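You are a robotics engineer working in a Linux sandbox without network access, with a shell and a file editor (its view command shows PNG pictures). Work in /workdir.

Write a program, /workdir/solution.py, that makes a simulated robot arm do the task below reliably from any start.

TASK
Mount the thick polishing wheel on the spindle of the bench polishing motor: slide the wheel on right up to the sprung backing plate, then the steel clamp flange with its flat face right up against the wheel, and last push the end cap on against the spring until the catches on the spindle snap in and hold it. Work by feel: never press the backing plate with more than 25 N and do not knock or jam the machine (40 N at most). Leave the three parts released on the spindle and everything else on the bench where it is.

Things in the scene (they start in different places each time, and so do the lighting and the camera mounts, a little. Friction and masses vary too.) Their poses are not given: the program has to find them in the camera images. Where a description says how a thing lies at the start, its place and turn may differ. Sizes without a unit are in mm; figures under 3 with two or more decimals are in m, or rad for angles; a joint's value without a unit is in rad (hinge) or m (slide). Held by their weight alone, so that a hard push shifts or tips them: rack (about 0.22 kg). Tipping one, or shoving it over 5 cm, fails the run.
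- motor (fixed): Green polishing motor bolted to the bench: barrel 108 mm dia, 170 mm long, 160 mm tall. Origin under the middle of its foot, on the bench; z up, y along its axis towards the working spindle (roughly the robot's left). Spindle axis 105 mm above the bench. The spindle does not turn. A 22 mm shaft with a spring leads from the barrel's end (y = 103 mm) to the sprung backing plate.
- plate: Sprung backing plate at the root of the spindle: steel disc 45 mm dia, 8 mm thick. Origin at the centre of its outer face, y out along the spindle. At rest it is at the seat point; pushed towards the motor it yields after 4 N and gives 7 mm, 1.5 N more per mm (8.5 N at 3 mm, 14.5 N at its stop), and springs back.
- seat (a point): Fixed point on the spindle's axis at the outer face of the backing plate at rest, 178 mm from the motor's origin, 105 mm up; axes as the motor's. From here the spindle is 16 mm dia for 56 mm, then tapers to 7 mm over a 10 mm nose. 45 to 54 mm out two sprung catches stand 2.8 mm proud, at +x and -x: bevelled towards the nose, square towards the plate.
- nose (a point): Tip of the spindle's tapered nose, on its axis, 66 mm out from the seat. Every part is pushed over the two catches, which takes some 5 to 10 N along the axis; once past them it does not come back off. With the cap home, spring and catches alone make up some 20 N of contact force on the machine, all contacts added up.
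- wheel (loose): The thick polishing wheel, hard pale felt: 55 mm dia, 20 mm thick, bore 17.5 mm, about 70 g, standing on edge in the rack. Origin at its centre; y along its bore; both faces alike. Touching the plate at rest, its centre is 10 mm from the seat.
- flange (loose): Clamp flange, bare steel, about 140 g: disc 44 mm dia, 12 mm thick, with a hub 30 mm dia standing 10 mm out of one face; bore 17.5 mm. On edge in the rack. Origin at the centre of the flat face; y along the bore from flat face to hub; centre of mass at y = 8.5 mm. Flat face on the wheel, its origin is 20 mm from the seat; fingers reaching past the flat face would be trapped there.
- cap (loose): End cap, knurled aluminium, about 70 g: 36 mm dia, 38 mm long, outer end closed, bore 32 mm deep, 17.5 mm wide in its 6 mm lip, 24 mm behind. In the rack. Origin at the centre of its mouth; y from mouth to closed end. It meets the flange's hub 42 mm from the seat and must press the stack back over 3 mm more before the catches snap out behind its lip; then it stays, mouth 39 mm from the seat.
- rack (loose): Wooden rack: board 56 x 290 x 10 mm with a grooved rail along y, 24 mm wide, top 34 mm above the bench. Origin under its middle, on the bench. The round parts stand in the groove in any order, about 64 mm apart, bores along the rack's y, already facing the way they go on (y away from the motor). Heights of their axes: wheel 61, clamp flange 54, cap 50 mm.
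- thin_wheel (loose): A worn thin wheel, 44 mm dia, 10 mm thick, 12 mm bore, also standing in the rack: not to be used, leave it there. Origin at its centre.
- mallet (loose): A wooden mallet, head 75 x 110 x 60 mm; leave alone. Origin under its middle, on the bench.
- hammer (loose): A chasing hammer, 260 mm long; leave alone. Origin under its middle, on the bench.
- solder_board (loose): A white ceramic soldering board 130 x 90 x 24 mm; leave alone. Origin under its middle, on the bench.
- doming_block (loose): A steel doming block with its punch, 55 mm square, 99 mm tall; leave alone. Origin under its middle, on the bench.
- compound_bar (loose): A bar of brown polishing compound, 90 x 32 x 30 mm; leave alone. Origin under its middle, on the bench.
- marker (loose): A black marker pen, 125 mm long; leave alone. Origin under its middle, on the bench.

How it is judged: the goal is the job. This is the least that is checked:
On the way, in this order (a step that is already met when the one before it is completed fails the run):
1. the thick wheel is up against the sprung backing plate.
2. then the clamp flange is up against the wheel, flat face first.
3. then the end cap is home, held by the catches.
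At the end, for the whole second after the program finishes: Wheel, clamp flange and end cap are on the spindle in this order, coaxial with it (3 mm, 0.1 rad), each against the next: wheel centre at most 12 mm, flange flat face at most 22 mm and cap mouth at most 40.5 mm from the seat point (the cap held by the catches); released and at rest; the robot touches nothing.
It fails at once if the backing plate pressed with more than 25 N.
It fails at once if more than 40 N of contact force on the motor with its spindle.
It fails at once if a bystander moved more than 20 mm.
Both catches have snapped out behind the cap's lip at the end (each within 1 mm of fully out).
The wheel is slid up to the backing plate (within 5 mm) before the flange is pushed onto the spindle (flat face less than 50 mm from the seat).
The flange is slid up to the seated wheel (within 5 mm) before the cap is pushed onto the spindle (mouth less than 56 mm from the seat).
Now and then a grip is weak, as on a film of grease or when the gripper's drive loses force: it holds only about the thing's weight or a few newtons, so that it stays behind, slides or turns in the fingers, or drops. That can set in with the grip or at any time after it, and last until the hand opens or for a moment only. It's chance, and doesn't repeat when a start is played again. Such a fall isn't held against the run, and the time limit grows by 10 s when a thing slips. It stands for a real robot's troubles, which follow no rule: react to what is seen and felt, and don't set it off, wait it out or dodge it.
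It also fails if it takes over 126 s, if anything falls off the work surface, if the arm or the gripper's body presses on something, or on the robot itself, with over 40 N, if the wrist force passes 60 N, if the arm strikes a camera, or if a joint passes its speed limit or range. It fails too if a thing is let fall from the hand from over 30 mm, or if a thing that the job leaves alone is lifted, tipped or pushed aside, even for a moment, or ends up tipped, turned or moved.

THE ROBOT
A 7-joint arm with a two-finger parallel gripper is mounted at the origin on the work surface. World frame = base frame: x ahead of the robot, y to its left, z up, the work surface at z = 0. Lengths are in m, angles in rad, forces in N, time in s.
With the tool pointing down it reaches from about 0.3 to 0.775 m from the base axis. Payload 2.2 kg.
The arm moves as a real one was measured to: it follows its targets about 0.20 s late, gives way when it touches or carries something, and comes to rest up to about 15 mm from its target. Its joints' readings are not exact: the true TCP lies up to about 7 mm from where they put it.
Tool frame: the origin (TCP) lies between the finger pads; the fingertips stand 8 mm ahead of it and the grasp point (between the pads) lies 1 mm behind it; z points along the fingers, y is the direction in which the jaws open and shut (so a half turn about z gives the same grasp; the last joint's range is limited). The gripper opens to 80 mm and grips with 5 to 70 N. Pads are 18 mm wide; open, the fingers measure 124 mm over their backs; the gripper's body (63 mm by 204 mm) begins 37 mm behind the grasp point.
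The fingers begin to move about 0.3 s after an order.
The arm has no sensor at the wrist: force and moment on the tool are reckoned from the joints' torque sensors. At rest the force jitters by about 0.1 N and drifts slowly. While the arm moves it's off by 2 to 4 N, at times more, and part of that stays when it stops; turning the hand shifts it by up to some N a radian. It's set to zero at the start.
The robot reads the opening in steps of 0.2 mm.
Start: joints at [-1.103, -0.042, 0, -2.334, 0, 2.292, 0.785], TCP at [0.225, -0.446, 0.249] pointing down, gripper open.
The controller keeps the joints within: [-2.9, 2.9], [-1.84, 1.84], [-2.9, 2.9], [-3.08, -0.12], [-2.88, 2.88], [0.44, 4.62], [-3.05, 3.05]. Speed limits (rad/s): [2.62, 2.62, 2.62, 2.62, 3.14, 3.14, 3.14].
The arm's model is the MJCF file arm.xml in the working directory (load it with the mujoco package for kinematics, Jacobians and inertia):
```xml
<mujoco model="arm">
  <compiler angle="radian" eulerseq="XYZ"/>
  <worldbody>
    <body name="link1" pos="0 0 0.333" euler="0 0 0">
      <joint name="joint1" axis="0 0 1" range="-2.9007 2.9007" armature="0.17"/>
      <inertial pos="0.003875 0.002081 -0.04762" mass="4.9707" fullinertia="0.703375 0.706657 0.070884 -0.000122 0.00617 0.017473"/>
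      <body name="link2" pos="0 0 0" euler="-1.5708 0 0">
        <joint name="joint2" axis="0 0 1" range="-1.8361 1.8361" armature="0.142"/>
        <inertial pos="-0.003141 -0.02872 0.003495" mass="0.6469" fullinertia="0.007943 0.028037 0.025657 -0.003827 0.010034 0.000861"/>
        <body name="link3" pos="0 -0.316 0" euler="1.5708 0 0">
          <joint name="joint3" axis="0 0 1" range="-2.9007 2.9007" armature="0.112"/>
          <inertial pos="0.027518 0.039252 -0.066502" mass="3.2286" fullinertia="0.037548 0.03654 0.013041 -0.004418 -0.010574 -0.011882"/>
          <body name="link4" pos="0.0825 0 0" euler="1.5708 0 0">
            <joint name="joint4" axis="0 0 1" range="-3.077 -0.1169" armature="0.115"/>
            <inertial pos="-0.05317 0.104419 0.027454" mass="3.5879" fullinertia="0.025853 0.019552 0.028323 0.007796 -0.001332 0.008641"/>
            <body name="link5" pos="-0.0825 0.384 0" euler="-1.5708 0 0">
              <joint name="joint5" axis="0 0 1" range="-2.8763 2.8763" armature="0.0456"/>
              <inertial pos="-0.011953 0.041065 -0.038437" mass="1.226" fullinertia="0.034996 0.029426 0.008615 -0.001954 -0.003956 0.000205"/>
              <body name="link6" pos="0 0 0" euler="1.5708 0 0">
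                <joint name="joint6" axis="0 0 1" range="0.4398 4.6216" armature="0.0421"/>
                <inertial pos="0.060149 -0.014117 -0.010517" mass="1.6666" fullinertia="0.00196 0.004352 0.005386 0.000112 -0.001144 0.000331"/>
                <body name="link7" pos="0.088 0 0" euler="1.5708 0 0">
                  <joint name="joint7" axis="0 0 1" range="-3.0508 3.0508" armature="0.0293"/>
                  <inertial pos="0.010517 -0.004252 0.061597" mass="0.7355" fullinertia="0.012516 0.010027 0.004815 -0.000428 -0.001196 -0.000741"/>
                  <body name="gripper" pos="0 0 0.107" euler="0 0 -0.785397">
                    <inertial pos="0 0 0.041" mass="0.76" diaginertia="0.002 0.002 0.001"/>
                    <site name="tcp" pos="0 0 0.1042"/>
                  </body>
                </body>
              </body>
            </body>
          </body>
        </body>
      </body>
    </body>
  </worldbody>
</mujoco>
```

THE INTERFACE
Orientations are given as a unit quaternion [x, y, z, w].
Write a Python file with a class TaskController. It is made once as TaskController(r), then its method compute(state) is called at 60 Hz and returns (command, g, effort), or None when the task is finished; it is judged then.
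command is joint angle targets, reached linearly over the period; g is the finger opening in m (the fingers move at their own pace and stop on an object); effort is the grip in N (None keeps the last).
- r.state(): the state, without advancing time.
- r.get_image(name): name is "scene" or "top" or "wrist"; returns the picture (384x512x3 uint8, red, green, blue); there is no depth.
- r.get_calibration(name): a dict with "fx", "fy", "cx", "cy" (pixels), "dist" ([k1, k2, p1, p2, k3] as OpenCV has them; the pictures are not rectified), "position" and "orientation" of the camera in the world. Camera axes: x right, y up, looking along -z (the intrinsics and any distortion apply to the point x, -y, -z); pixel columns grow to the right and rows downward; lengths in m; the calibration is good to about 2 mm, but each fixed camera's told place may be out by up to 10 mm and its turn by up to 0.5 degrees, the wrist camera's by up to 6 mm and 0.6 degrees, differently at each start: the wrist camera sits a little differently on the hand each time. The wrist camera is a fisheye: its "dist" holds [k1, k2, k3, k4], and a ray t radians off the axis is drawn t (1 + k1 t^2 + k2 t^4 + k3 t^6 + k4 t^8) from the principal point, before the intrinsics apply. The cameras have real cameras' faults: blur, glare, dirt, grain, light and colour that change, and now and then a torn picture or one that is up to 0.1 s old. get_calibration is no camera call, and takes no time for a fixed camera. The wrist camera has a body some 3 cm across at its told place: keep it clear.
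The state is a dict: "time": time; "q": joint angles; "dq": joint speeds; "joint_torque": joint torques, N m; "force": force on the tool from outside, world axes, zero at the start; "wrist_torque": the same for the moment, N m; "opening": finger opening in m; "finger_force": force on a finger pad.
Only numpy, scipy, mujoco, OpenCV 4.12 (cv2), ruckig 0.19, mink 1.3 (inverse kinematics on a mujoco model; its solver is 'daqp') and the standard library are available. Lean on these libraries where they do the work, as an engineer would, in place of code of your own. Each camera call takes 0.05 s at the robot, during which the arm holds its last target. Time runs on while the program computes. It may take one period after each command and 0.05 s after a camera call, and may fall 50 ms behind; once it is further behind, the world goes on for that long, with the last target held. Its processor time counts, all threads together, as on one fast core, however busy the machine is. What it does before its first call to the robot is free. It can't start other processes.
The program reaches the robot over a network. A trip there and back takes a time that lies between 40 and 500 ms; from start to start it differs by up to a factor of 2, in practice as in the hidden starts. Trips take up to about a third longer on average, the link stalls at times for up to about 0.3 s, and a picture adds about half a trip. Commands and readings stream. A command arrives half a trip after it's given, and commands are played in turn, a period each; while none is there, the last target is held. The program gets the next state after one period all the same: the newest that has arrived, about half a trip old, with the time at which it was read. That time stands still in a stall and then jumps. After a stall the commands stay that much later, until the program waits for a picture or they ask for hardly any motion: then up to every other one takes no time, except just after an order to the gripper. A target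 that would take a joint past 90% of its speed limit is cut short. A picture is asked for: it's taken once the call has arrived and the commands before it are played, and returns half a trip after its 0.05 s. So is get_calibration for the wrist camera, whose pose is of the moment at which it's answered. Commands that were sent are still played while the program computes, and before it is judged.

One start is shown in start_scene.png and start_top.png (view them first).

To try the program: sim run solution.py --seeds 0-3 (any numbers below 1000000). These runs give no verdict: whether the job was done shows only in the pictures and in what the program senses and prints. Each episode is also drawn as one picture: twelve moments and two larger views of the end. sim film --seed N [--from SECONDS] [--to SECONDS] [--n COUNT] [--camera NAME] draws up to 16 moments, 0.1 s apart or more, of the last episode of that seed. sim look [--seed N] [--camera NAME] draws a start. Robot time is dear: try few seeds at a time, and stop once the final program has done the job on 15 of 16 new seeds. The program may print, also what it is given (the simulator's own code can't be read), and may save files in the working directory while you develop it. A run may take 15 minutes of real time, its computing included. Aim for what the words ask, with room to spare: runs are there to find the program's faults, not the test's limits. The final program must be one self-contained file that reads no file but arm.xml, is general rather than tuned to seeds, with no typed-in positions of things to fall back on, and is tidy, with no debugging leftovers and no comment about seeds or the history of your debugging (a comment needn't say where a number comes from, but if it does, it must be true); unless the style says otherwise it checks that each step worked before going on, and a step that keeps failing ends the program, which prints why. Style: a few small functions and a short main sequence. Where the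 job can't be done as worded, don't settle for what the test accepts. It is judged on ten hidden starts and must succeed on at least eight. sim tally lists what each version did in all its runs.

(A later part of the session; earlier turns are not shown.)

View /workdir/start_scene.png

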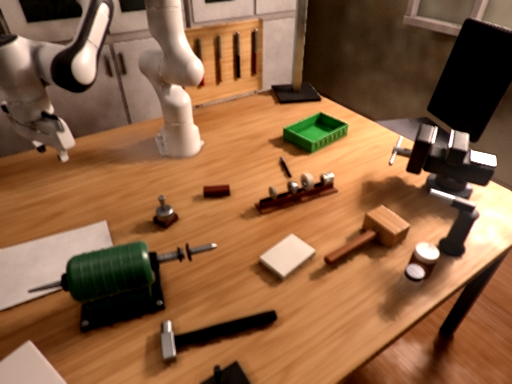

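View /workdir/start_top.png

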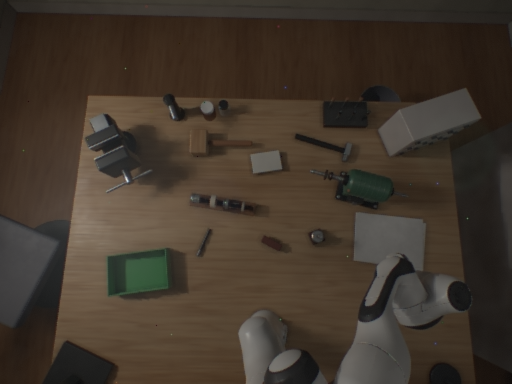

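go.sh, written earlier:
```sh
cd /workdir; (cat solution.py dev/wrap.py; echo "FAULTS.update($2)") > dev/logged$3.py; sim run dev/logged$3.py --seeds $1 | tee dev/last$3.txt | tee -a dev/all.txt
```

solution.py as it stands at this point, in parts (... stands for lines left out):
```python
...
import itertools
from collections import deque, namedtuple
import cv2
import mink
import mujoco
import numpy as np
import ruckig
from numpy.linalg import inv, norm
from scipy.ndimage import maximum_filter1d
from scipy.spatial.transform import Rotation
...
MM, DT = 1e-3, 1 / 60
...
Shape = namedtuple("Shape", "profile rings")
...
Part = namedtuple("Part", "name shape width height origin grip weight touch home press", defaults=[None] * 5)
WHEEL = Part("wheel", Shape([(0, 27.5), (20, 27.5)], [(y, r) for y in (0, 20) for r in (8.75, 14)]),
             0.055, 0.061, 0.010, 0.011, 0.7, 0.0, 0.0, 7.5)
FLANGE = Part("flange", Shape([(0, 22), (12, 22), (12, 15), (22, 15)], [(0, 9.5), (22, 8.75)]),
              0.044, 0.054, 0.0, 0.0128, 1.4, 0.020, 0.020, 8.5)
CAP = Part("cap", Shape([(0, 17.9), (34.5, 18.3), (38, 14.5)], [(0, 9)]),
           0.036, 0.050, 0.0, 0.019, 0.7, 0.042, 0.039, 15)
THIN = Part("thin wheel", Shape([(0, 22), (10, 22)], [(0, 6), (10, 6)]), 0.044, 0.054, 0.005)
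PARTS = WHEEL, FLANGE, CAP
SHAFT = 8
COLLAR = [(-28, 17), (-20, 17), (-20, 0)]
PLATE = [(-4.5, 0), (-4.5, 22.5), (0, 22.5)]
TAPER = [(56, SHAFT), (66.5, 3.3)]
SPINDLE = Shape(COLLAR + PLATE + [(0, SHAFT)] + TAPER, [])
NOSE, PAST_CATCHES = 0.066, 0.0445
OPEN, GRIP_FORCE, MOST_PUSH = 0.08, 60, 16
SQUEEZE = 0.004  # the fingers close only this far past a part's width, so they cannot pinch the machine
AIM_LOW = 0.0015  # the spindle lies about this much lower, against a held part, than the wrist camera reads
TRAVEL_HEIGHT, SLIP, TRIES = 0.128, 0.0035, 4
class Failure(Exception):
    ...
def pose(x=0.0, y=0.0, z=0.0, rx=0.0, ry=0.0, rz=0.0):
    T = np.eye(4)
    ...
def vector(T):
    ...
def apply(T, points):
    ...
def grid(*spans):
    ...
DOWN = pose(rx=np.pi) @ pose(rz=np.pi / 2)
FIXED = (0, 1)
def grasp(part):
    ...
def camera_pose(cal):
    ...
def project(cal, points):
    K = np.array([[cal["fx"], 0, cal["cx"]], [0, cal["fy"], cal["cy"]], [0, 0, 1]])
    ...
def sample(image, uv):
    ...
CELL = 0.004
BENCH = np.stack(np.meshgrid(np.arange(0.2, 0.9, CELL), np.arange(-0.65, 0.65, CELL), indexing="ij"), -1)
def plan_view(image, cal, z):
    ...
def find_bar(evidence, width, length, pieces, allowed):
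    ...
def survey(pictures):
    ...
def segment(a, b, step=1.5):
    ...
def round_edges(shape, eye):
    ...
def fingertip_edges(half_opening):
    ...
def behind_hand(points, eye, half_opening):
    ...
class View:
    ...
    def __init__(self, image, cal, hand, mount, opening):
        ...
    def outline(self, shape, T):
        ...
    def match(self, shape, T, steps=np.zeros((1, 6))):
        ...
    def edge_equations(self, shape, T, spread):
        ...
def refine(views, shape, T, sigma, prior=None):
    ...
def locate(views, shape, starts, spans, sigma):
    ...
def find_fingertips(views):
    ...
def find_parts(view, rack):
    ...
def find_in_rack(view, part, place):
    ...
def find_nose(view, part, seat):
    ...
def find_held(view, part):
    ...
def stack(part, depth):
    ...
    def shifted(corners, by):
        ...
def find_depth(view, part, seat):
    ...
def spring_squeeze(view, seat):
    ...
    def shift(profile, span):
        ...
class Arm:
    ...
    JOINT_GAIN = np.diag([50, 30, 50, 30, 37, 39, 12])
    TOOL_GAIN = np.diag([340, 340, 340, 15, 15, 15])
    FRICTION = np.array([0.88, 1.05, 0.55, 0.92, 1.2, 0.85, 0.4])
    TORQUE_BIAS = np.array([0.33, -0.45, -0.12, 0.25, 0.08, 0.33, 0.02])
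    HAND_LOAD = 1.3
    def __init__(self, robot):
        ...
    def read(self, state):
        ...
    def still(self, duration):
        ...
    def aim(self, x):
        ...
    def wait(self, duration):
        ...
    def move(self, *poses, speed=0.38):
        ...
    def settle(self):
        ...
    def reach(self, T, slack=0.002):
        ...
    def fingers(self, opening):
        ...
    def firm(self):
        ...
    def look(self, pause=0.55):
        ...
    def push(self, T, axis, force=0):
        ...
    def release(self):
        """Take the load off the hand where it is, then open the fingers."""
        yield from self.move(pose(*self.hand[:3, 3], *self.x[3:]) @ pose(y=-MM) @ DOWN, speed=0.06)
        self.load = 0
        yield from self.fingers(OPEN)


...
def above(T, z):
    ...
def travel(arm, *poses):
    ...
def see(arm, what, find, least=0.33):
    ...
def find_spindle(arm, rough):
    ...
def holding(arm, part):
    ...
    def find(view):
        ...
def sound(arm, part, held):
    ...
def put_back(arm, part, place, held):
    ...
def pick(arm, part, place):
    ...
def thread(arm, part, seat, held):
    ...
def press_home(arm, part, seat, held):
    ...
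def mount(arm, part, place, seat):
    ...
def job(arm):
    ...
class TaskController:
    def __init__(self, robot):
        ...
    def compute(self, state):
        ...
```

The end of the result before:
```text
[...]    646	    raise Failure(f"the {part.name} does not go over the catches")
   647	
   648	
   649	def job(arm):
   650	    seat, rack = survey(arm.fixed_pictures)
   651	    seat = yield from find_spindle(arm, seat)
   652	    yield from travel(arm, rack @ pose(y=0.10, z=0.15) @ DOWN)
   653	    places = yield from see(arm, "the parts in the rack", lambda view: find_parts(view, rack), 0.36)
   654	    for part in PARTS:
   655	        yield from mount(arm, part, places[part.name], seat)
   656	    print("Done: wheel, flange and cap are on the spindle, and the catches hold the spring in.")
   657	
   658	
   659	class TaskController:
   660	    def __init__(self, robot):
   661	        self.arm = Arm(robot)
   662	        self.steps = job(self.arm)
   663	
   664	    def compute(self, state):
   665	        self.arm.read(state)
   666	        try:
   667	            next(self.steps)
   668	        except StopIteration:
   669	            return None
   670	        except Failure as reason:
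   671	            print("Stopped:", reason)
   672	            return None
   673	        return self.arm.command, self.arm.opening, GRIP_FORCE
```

```bash
cd /workdir && cp solution.py dev/solution_v200.py && python - <<'E'
s=open('solution.py').read()
s=s.replace('''"""Take the load off the hand where it is, then open the fingers."""
        yield from self.move(pose(*self.hand[:3, 3], *self.x[3:]) @ pose(y=-MM) @ DOWN, speed=0.06)''','''"""Ease off to a light press, so that the hand does not draw the part back, then open the fingers."""
        yield from self.move(pose(*self.hand[:3, 3], *self.x[3:]) @ pose(y=-4 * MM) @ DOWN, speed=0.06)''')
open('solution.py','w').write(s)
E
diff solution.py dev/solution_v200.py; sed -n 260,394p solution.py; sim run solution.py --seeds 208-211
```

```text
501,502c501,502
<         """Ease off to a light press, so that the hand does not draw the part back, then open the fingers."""
<         yield from self.move(pose(*self.hand[:3, 3], *self.x[3:]) @ pose(y=-4 * MM) @ DOWN, speed=0.06)
---
>         """Take the load off the hand where it is, then open the fingers."""
>         yield from self.move(pose(*self.hand[:3, 3], *self.x[3:]) @ pose(y=-MM) @ DOWN, speed=0.06)
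        T = T @ pose(*np.linalg.solve(H + trust, g + trust @ vector(inv(T) @ prior)))
    return T, np.mean([view.match(shape, T) for view in views])


def locate(views, shape, starts, spans, sigma):
    """Search a grid round each start pose, then refine the best few places."""
    steps = grid(*spans)
    scores = np.array([sum(view.match(shape, T, steps) for view in views) for T in starts])
    fits = []
    for _ in range(3):
        i, k = np.unravel_index(scores.argmax(), scores.shape)
        scores[i, norm(steps[:, :3] - steps[k, :3], axis=1) < 3 * MM] = 0
        fits.append(refine(views, shape, starts[i] @ pose(*steps[k]), sigma, starts[i]))
    return max(fits, key=lambda fit: fit[1])


def find_fingertips(views):
    return locate(views, None, [np.eye(4)], [(0.009, 19)] * 3 + [FIXED] * 3, [0.004] * 3 + [0.001] * 3)


def find_parts(view, rack):
    """Poses of the parts by name, and their mean match: the best row of four, about 64 mm apart."""
    parts, felt = (WHEEL, FLANGE, CAP, THIN), np.array([1, -1, -1, 1])
    xs, ys = np.linspace(-0.03, 0.03, 41), np.arange(-169.5, 170) * MM
    steps = grid((0.03, 41), (0.0095, 20), (0.004, 2), FIXED, FIXED, FIXED)
    scores = np.array([np.hstack([view.match(p.shape, rack @ pose(0, y - p.origin, p.height), steps)
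                                  .reshape(41, 20, 2).max(2) for y in np.linspace(-0.16, 0.16, 17)]) for p in parts])
    tops = np.stack(np.broadcast_arrays(xs[:, None], ys + 0.003, 0.072), -1)
    colour = sample(view.colour, project(view.cal, apply(inv(view.hand @ view.mount) @ rack, tops)))
    scores += 0.3 * felt[:, None, None] * np.clip(colour[..., 1] / (colour[..., 0] + 0.01), -0.3, 0.5)
    lines = grid((0.024, 33), (0.16, 33))
    columns = np.round((lines[:, :1] + lines[:, 1:] * ys - xs[0]) / (xs[1] - xs[0])).astype(int).clip(0, 40)
    on_line = scores[:, columns, np.arange(len(ys))]
    nearby = maximum_filter1d(on_line, 17, axis=2)
    orders = list(itertools.permutations(range(4)))
    totals = np.array([sum(nearby[k, :, 64 * slot:64 * slot + 148] for k, slot in enumerate(o)) for o in orders])
    order, line, first = np.unravel_index(totals.argmax(), totals.shape)
    x, slope = lines[line]
    fits = []
    for k, (p, slot) in enumerate(zip(parts, orders[order])):
        low = max(first + 64 * slot - 8, 0)
        y = ys[low + on_line[k, line, low:low + 17].argmax()]
        start = rack @ pose(x + slope * y, y - p.origin, p.height, rz=-slope)
        fits.append(refine([view], p.shape, start, [0.005, 0.005, 0.004, 0.005, 0.001, 0.01]))
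    centres = np.array([T[:3, 3] for T, _ in fits])
    yaw = -np.arctan(np.polyfit(centres[:, 1], centres[:, 0], 1)[0])
    return {p.name: pose(*c, rz=yaw) for p, c in zip(parts, centres)}, np.mean([match for _, match in fits])


def find_in_rack(view, part, place):
    """The part's pose near its place in the groove, where it may stand skew after a slip, and the match."""
    centre = pose(y=part.grip)
    starts = [place @ centre @ pose(rz=skew) @ inv(centre) for skew in np.linspace(-0.36, 0.36, 7)]
    spans = [(0.009, 15), (0.012, 21), (0.004, 3), FIXED, FIXED, FIXED]
    straight = locate([view], part.shape, [place], spans, [0.005, 0.005, 0.002, 0.005, 0.001, 0.005])
    skew = locate([view], part.shape, starts, spans, [0.005, 0.005, 0.002, 0.005, 0.001, 0.06])
    return straight if straight[1] > skew[1] - 0.07 else skew


def find_nose(view, part, seat):
    """The seat's pose corrected by the piece of spindle that is still bare."""
    bare = SPINDLE if part is WHEEL else Shape([(part.touch / MM + 3, SHAFT)] + TAPER, [])
    return refine([view], bare, seat, [0.002, 0.001, 0.001, 0.003, 0.001, 0.005])[0]


def find_held(view, part):
    """The part's pose in the tool frame, however it has slid or turned between the pads, and the match."""
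    starts = [view.hand @ inv(DOWN) @ pose(rx=turn, rz=skew) @ pose(y=-part.grip)
              for turn, skew in grid((0.6, 9), (0.25, 3))]
    spans = [FIXED, (0.018, 31), (0.012, 21), FIXED, FIXED, FIXED]
    T, match = locate([view], part.shape, starts, spans, [0.001, 0.01, 0.006, 0.06, 0.001, 0.06])
    gripped = view.hand @ inv(grasp(part))
    near, near_match = refine([view], part.shape, T, [0.001, 0.001, 0.001, 0.015, 0.001, 0.005], gripped)
    return inv(view.hand) @ (near if near_match > match - 0.05 else T), match


def stack(part, depth):
    """The spindle's shape with the earlier parts seated and this one at the given depth."""
    def shifted(corners, by):
        return [(y + by / MM, r) for y, r in corners]

    squeeze = min(depth - part.touch, 0)
    profile = COLLAR + shifted(PLATE, squeeze)
    for earlier in PARTS[:PARTS.index(part)]:
        profile += shifted(earlier.shape.profile, earlier.touch + squeeze)
    if depth / MM > profile[-1][0] + 0.01:
        profile += [(profile[-1][0], SHAFT), (depth / MM, SHAFT)]
    profile += shifted(part.shape.profile, depth)
    if profile[-1][0] < 56:
        profile += [(profile[-1][0], SHAFT)] + TAPER
    return Shape(profile, shifted(part.shape.rings, depth))


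def find_depth(view, part, seat):
    """How far from the seat the part's leading face is on the spindle, and the match."""
    steps = grid((0.002, 7), (0.0028, 9), (0.0015, 3), FIXED, FIXED, FIXED)
    depths = np.arange(part.touch - 0.006, NOSE + 0.002, 0.7 * MM)
    scores = np.array([view.match(stack(part, depth), seat, steps) for depth in depths])
    i, k = np.unravel_index(scores.argmax(), scores.shape)
    return depths[i], view.match(part.shape, seat @ pose(*steps[k]) @ pose(y=depths[i]))[0]


def spring_squeeze(view, seat):
    """How far the plate, with the wheel on it, is pressed in towards the fixed collar."""
    def shift(profile, span):
        spans = [(0.004, 7), (span, 15), FIXED, FIXED, FIXED, FIXED]
        T, _ = locate([view], Shape(profile, []), [seat], spans, [0.002, 0.01, 0.0002, 0.001, 0.001, 0.001])
        return (inv(seat) @ T)[1, 3]

    return shift(COLLAR[:2], 0.0025) - shift(PLATE[1:] + WHEEL.shape.profile, 0.006)


# ---------------------------------------------------------------- the arm

class Arm:
    """Moves the hand; methods that take time are generators that yield once a period."""
    # The servo's springs, the joints' friction and the load it sags under, fitted to recorded motion.
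    JOINT_GAIN = np.diag([50, 30, 50, 30, 37, 39, 12])
    TOOL_GAIN = np.diag([340, 340, 340, 15, 15, 15])
    FRICTION = np.array([0.88, 1.05, 0.55, 0.92, 1.2, 0.85, 0.4])
    TORQUE_BIAS = np.array([0.33, -0.45, -0.12, 0.25, 0.08, 0.33, 0.02])
    HAND_LOAD = 1.3

    def __init__(self, robot):
        model = mujoco.MjModel.from_xml_path("arm.xml")
        self.target, self.actual = mink.Configuration(model), mink.Configuration(model)
        self.tasks = mink.FrameTask("tcp", "site", 1, 0.3), mink.PostureTask(model, np.eye(7)[2] * 0.1)
        self.limits = model.jnt_range.T + [[0.03], [-0.03]]
        self.robot, self.history = robot, deque(maxlen=120)
        self.read(robot.state())
        self.target.update(self.state["q"])
        self.x = vector(self.hand @ inv(DOWN))
        self.sliding, self.opening, self.load = np.zeros(7), OPEN, 0
        self.aim(self.x)
        self.fixed_pictures = [(robot.get_image(c), robot.get_calibration(c)) for c in ("top", "scene")]
seed 208: ran (75.52 s, 5.1 s of it while the program computed)
  peaks (forces smoothed over 0.04 s; joint_speed as a share of its limit): {'wrist_N': 14.94, 'joint_speed': 0.44}
  printed:
    The wheel is home, seen 1.0 mm from the seat.
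    The flange is home, seen 20.3 mm from the seat.
    The cap is home, seen 40.9 mm from the seat.
    Done: wheel, flange and cap are on the spindle, and the catches hold the spring in.
seed 209: ran (91.85 s, 5.34 s of it while the program computed)
  peaks (forces smoothed over 0.04 s; joint_speed as a share of its limit): {'wrist_N': 13.88, 'joint_speed': 0.54}
  printed:
    The wheel is home, seen 1.0 mm from the seat.
    The flange is home, seen 20.3 mm from the seat.
    The grip on the cap failed on lifting: gripping it again.
    The cap is home, seen 39.5 mm from the seat.
    Done: wheel, flange and cap are on the spindle, and the catches hold the spring in.
seed 210: ran (15.98 s, 3.24 s of it while the program computed)
  peaks (forces smoothed over 0.04 s; joint_speed as a share of its limit): {'wrist_N': 1.86, 'joint_speed': 0.63}
  printed:
    Stopped: the wrist camera does not show the parts in the rack
seed 211: ran (85.1 s, 5.56 s of it while the program computed)
  peaks (forces smoothed over 0.04 s; joint_speed as a share of its limit): {'wrist_N': 15.01, 'joint_speed': 0.52}
  printed:
    The wheel is home, seen 1.7 mm from the seat.
    The grip on the flange failed on lifting: gripping it again.
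    The flange is home, seen 20.3 mm from the seat.
    The cap is home, seen 40.2 mm from the seat.
    Done: wheel, flange and cap are on the spindle, and the catches hold the spring in.
seed 208 drawn, picture: /workdir/pics/film_62_208.png
seed 209 drawn, picture: /workdir/pics/film_62_209.png
seed 210 drawn, picture: /workdir/pics/film_62_210.png
seed 211 drawn, picture: /workdir/pics/film_62_211.png
4 run
```

View /workdir/pics/film_62_210.png

```bash
cd /workdir && ls dev; cat dev/go.sh; cat dev/log*.py 2>/dev/null | head -120; ls data | wc -l
```

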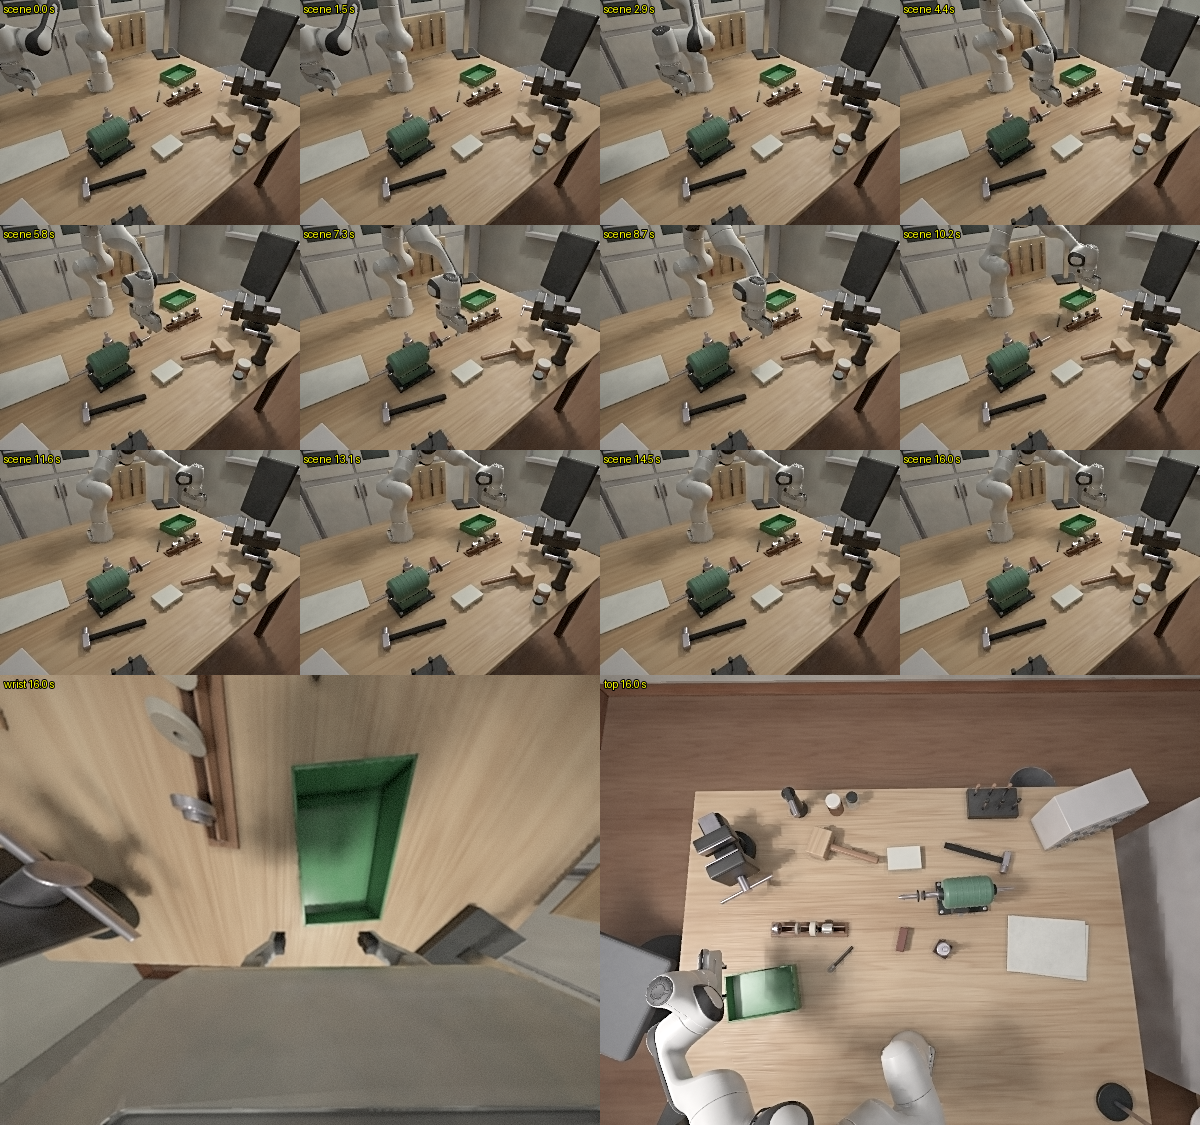

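```text
all.txt
arm0.py
base.py
d1.py
d2.py
d3.py
d4.py
d5.py
d6.py
d7.py
ff.py
final1.txt
go.sh
k.py
last.txt
lastA.txt
lastB.txt
local.py
logged.py
loggedA.py
loggedB.py
off.py
plot.py
probe0.py
probe1.py
probe2.py
show.py
solution_v200.py
t1.py
t10.py
t11.py
t12.py
t13.py
t14.py
t15.py
t16.py
t17.py
t2.py
t3.py
t4.py
t5.py
t6.py
t7.py
t8.py
t9.py
v0.py
v1.py
v2.py
v3.py
v3_solution.py
v4.py
vis.py
wrap.py
cd /workdir; (cat solution.py dev/wrap.py; echo "FAULTS.update($2)") > dev/logged$3.py; sim run dev/logged$3.py --seeds $1 | tee dev/last$3.txt | tee -a dev/all.txt
"""Mount the polishing wheel, the clamp flange and the end cap on the motor's spindle.

The fixed cameras find the motor and the rack roughly. The wrist camera, calibrated on the
fingertips, fits outlines to the spindle and to the parts, in the rack and in the hand. The arm
is a spring, so a push is bounded by how far its target may run ahead of the hand.
Poses are 4x4 matrices; a round thing's frame has y along its axis, away from the motor.
"""
import itertools
from collections import deque, namedtuple

import cv2
import mink
import mujoco
import numpy as np
import ruckig
from numpy.linalg import inv, norm
from scipy.ndimage import maximum_filter1d
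from scipy.spatial.transform import Rotation

cv2.setNumThreads(1)
MM, DT = 1e-3, 1 / 60

# Corners (y, radius) of the profile and of rings on the faces, in mm from the face that leads.
Shape = namedtuple("Shape", "profile rings")
# height: of the axis in the rack; origin, grip: y of the part's origin and of the pads' middle;
# touch, home: depth (seat to leading face) on meeting the stack and when mounted; press: seating force.
Part = namedtuple("Part", "name shape width height origin grip weight touch home press", defaults=[None] * 5)
WHEEL = Part("wheel", Shape([(0, 27.5), (20, 27.5)], [(y, r) for y in (0, 20) for r in (8.75, 14)]),
             0.055, 0.061, 0.010, 0.011, 0.7, 0.0, 0.0, 7.5)
FLANGE = Part("flange", Shape([(0, 22), (12, 22), (12, 15), (22, 15)], [(0, 9.5), (22, 8.75)]),
              0.044, 0.054, 0.0, 0.0128, 1.4, 0.020, 0.020, 8.5)
CAP = Part("cap", Shape([(0, 17.9), (34.5, 18.3), (38, 14.5)], [(0, 9)]),
           0.036, 0.050, 0.0, 0.019, 0.7, 0.042, 0.039, 15)
THIN = Part("thin wheel", Shape([(0, 22), (10, 22)], [(0, 6), (10, 6)]), 0.044, 0.054, 0.005)
PARTS = WHEEL, FLANGE, CAP
SHAFT = 8
COLLAR, PLATE, TAPER = [(-28, 17), (-20, 17), (-20, 0)], [(-4.5, 0), (-4.5, 22.5), (0, 22.5)], [(56, SHAFT), (66.5, 3.3)]
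SPINDLE = Shape(COLLAR + PLATE + [(0, SHAFT)] + TAPER, [])
NOSE, PAST_CATCHES = 0.066, 0.0445
OPEN, GRIP_FORCE, MOST_PUSH = 0.08, 60, 16
SQUEEZE = 0.004  # the fingers close only this far past a part's width, so they cannot pinch the machine
TRAVEL_HEIGHT, SLIP, TRIES = 0.128, 0.0035, 4


class Failure(Exception):
    """A step that kept failing."""


# ---------------------------------------------------------------- geometry

def pose(x=0.0, y=0.0, z=0.0, rx=0.0, ry=0.0, rz=0.0):
    T = np.eye(4)
    T[:3, :3], T[:3, 3] = Rotation.from_rotvec([rx, ry, rz]).as_matrix(), (x, y, z)
    return T


def vector(T):
    return np.r_[T[:3, 3], Rotation.from_matrix(T[:3, :3]).as_rotvec()]


def apply(T, points):
    return points @ T[:3, :3].T + T[:3, 3]


def grid(*spans):
    """All combinations of n values between -r and r, for each (r, n)."""
    return np.array(list(itertools.product(*[np.linspace(-r, r, n) for r, n in spans])))


# The hand pointing down, jaws across the y axis and the camera on the motor's side.
DOWN = pose(rx=np.pi) @ pose(rz=np.pi / 2)
FIXED = (0, 1)


def grasp(part):
    """The hand in the part's frame."""
    return pose(y=part.grip) @ DOWN


# ---------------------------------------------------------------- cameras

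def camera_pose(cal):
    """The camera in the world, with x right, y down and z ahead."""
    return pose(*cal["position"], *Rotation.from_quat(cal["orientation"]).as_rotvec()) @ pose(rx=np.pi)


def project(cal, points):
    K = np.array([[cal["fx"], 0, cal["cx"]], [0, cal["fy"], cal["cy"]], [0, 0, 1]])
    lens = cv2.fisheye if len(cal["dist"]) == 4 else cv2
    uv = lens.projectPoints(points.reshape(1, -1, 3), np.zeros(3), np.zeros(3), K, np.array(cal["dist"]))[0]
    return uv.reshape(*points.shape[:-1], 2)


def sample(image, uv):
    return cv2.remap(image, uv.astype("f4"), None, cv2.INTER_LINEAR, borderMode=cv2.BORDER_REPLICATE)


CELL = 0.004
BENCH = np.stack(np.meshgrid(np.arange(0.2, 0.9, CELL), np.arange(-0.65, 0.65, CELL), indexing="ij"), -1)


def plan_view(image, cal, z):
    """Log colours of the plane at height z, and the same relative to their surroundings, as R, G, B maps."""
    points = np.dstack([BENCH, np.full(BENCH.shape[:2], z)])
    view = sample(cv2.GaussianBlur(image, (0, 0), 0.8), project(cal, apply(inv(camera_pose(cal)), points)))
    colour, around = (np.log(v.transpose(2, 0, 1) + np.float32(8)) for v in (view, cv2.medianBlur(view, 51)))
    return colour, colour - around


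def find_bar(evidence, width, length, pieces, allowed):
    """Score and pose of the rectangle that stands out best in a plan view, all along its length."""
    rows, cols = evidence.shape
    step, across = length / pieces / CELL, round(width / CELL - 1) | 1
    side, end = round(width / 2 / CELL + 3.5), round(length / 2 / CELL + 3)
    found = []
    for yaw in np.arange(-0.7, 0.71, 0.035):
        M = cv2.getRotationMatrix2D((cols / 2, rows / 2), -np.degrees(yaw), 1) + [[0, 0, 0], [0, 0, 80]]
        turned = cv2.warpAffine(evidence, M, (cols, rows + 160))
        inside, rim, cap = (cv2.blur(turned, k) for k in ((round(step) | 1, across), (round(step) | 1, 5), (5, across)))
        contrast = inside - (np.roll(rim, side, 0) + np.roll(rim, -side, 0)) / 2
43
```

```bash
cd /workdir && ls data; cat dev/probe0.py | head -40; cat dev/off.py; grep -l survey dev/t*.py dev/d*.py; cat dev/wrap.py; sim --help
```

```text
fit.npy
p0_1799217712897.pkl
p0_1799217713098.pkl
p0_1799217713221.pkl
p0_1799217715131.pkl
p0_1799217720340.pkl
p0_1799217721847.pkl
p1_1799218016042.pkl
p2_1799218291890.pkl
p2_1799218293959.pkl
p2_1799218294907.pkl
p2_1799218297133.pkl
p2_1799218322318.pkl
p2_1799218323637.pkl
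r_219185306.pkl
r_219382600.pkl
r_219403909.pkl
r_219418712.pkl
r_219420659.pkl
r_219949778.pkl
r_219961696.pkl
r_219978085.pkl
r_220067790.pkl
r_220440889.pkl
r_220587480.pkl
r_220590526.pkl
r_220591176.pkl
r_220632138.pkl
r_220761012.pkl
r_220782294.pkl
r_220817031.pkl
r_221483781.pkl
r_221518617.pkl
r_221749803.pkl
r_221897659.pkl
r_222280521.pkl
r_222290986.pkl
r_222294355.pkl
r_222309042.pkl
r_222527779.pkl
r_222539477.pkl
r_222555605.pkl
r_222572089.pkl
import numpy as np, cv2, pickle, time, os
class TaskController:
    def __init__(s, r):
        s.r=r; s.n=0
    def compute(s, st):
        r=s.r; d={'st':st}
        for c in ('top','scene','wrist'):
            t=r.state()['time']
            d[c]=r.get_image(c); t1=r.state()['time']; d[c+'_cal']=r.get_calibration(c)
            print(c,t,t1,r.state()['time'],d[c+'_cal'])
        print(st, os.getcwd())
        pickle.dump(d,open('data/p0_%d.pkl'%(time.time_ns()//1000000),'wb'))
        return None
import sys,pickle,glob,time; sys.path.insert(0,'dev')
exec(open('dev/base.py').read()); exec(open('dev/vis.py').read())
np.set_printoptions(linewidth=200,precision=2,suppress=True)
m=mujoco.MjModel.from_xml_path('arm.xml'); d=mujoco.MjData(m)
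def fk(q):
    d.qpos[:]=q; mujoco.mj_kinematics(m,d); return pose(d.site_xpos[0],d.site_xmat[0].reshape(3,3))
def load(f):
    D=pickle.load(open(f,'rb')); S=[Shot(s['img'],s['cal'],fk(s['st']['q']),s['st']['opening']) for s in D['shots']]
    return D,S,inv(S[0].hand)@cam_pose(S[0].cal)
def show(shot,mount,items,box=(190,50,340,275),Z=3):
    x0,y0,x1,y1=box; im=cv2.resize(shot.img[y0:y1,x0:x1],None,fx=Z,fy=Z,interpolation=cv2.INTER_CUBIC)
    for sh,T in items:
        for p in (draw(shot,mount,sh,T)[0]-[x0,y0]+.5)*Z-.5: cv2.circle(im,np.round(p).astype(int),1,(255,0,0),-1)
    return im
def v6(T): return np.r_[T[:3,3],Rotation.from_matrix(T[:3,:3]).as_rotvec()]*1e3
dev/t1.py
dev/t10.py
dev/t11.py
dev/t12.py
dev/t13.py
dev/t15.py
dev/t17.py
dev/t3.py
dev/t4.py
dev/t5.py
dev/t7.py
dev/t8.py
dev/t9.py


import pickle as _pk, time as _tm, traceback as _tb
np.set_printoptions(linewidth=200, suppress=True)
_REC = dict(log=[], shots=[], fixed=[], seat=None)
_V, _T, _S = View.__init__, TaskController, survey
def _vi(self, image, cal, hand, mount, opening):
    _V(self, image, cal, hand, mount, opening)
    _REC['shots'].append(dict(img=image, cal=cal, hand=hand, mount=mount, opening=opening, t=_REC['log'][-1]['time'] if _REC['log'] else 0))
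View.__init__ = _vi
def survey(p):
    _REC['fixed'] = p
    return _S(p)
def _log(*a): print('  [%.1f]' % _REC['log'][-1]['time'] if _REC['log'] else '', *a)
def _spy(name, fmt):
    f = globals()[name]
    def g(*a):
        out = f(*a); _log(name, fmt(out, *a)); return out
    globals()[name] = g
_mm = lambda v: (np.asarray(v) * 1e3).round(1)
_ST = dict(phase='', part=None, n={})
_spy('find_parts', lambda o, v, r: '%.2f rack offset %s' % (o[1], _mm(np.mean([vector(inv(r) @ T) for T in o[0].values()], 0))))
_spy('find_in_rack', lambda o, v, p, pl: '%s %.2f %s' % (p.name, o[1], _mm(vector(inv(pl) @ o[0])[:3])))
_spy('find_held', lambda o, v, p: '%.2f %s ff %.0f' % (o[1], _mm(vector(grasp(p) @ o[0])[:4]), _REC['log'][-1]['finger_force']))
_spy('find_depth', lambda o, v, p, s: '%.2f depth %.1f hand %s F %s' % (o[1], o[0] * 1e3, _mm(vector(inv(s) @ v.hand @ inv(grasp(p)))[:3]), _REC['log'][-1]['force'].round(1)))
_spy('spring_squeeze', lambda o, *a: _mm(o))
def _phase(name):
    f = globals()[name]
    def g(arm, part, *a):
        key = name + ' ' + part.name; _ST['n'][key] = _ST['n'].get(key, 0) + 1
        _ST.update(phase=key, t=arm.state['time']); out = yield from f(arm, part, *a)
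        _ST.update(phase='after ' + key, t=arm.state['time']); _ST['n']['after ' + key] = _ST['n'][key]; return out
    globals()[name] = g
for _n in ('pick', 'thread', 'press_home'): _phase(_n)
FAULTS = {}
_fn = find_nose
def find_nose(view, part, seat):
    out = _fn(view, part, seat); _log('nose', _mm(vector(inv(seat) @ out)[:3]))
    return out @ pose(*FAULTS.pop('miss ' + part.name, [0]))
class TaskController(_T):
    fault = None
    def compute(self, state):
        f = FAULTS.get(_ST['phase'])
        if f and _ST['n'][_ST['phase']] == 1 and state['time'] > _ST['t'] + f[0] and self.arm.opening < OPEN:
            self.fault = FAULTS.pop(_ST['phase']); _log('INJECT', _ST['phase'], f)
        if self.arm.opening == OPEN: self.fault = None
        if self.fault and self.fault[1] and state['finger_force'] > .2: state = dict(state, finger_force=60.)
        try:
            out = super().compute(state)
            if out and self.fault: out = (out[0], out[1] + self.fault[3], self.fault[2])
        except Exception: print(_tb.format_exc()); out = None
        a = self.arm
        _REC['log'].append(dict(state, cmd=a.command, ref=a.target.q, x=a.x, g=a.opening, hand=a.hand, sliding=a.sliding, load=a.load))
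        if out is None:
            n = 'data/r_%d.pkl' % (_tm.time_ns() // 1000000 % 10**9); print(n, 'weak samples', sum(1 for l in _REC['log'] if 1 < l['finger_force'] < 45)); _REC['mount'] = a.mount
            _pk.dump(_REC, open(n, 'wb'))
        return out
usage: sim [-h] {run,look,film,tally} ...

positional arguments:
  {run,look,film,tally}

options:
  -h, --help            show this help message and exit
```

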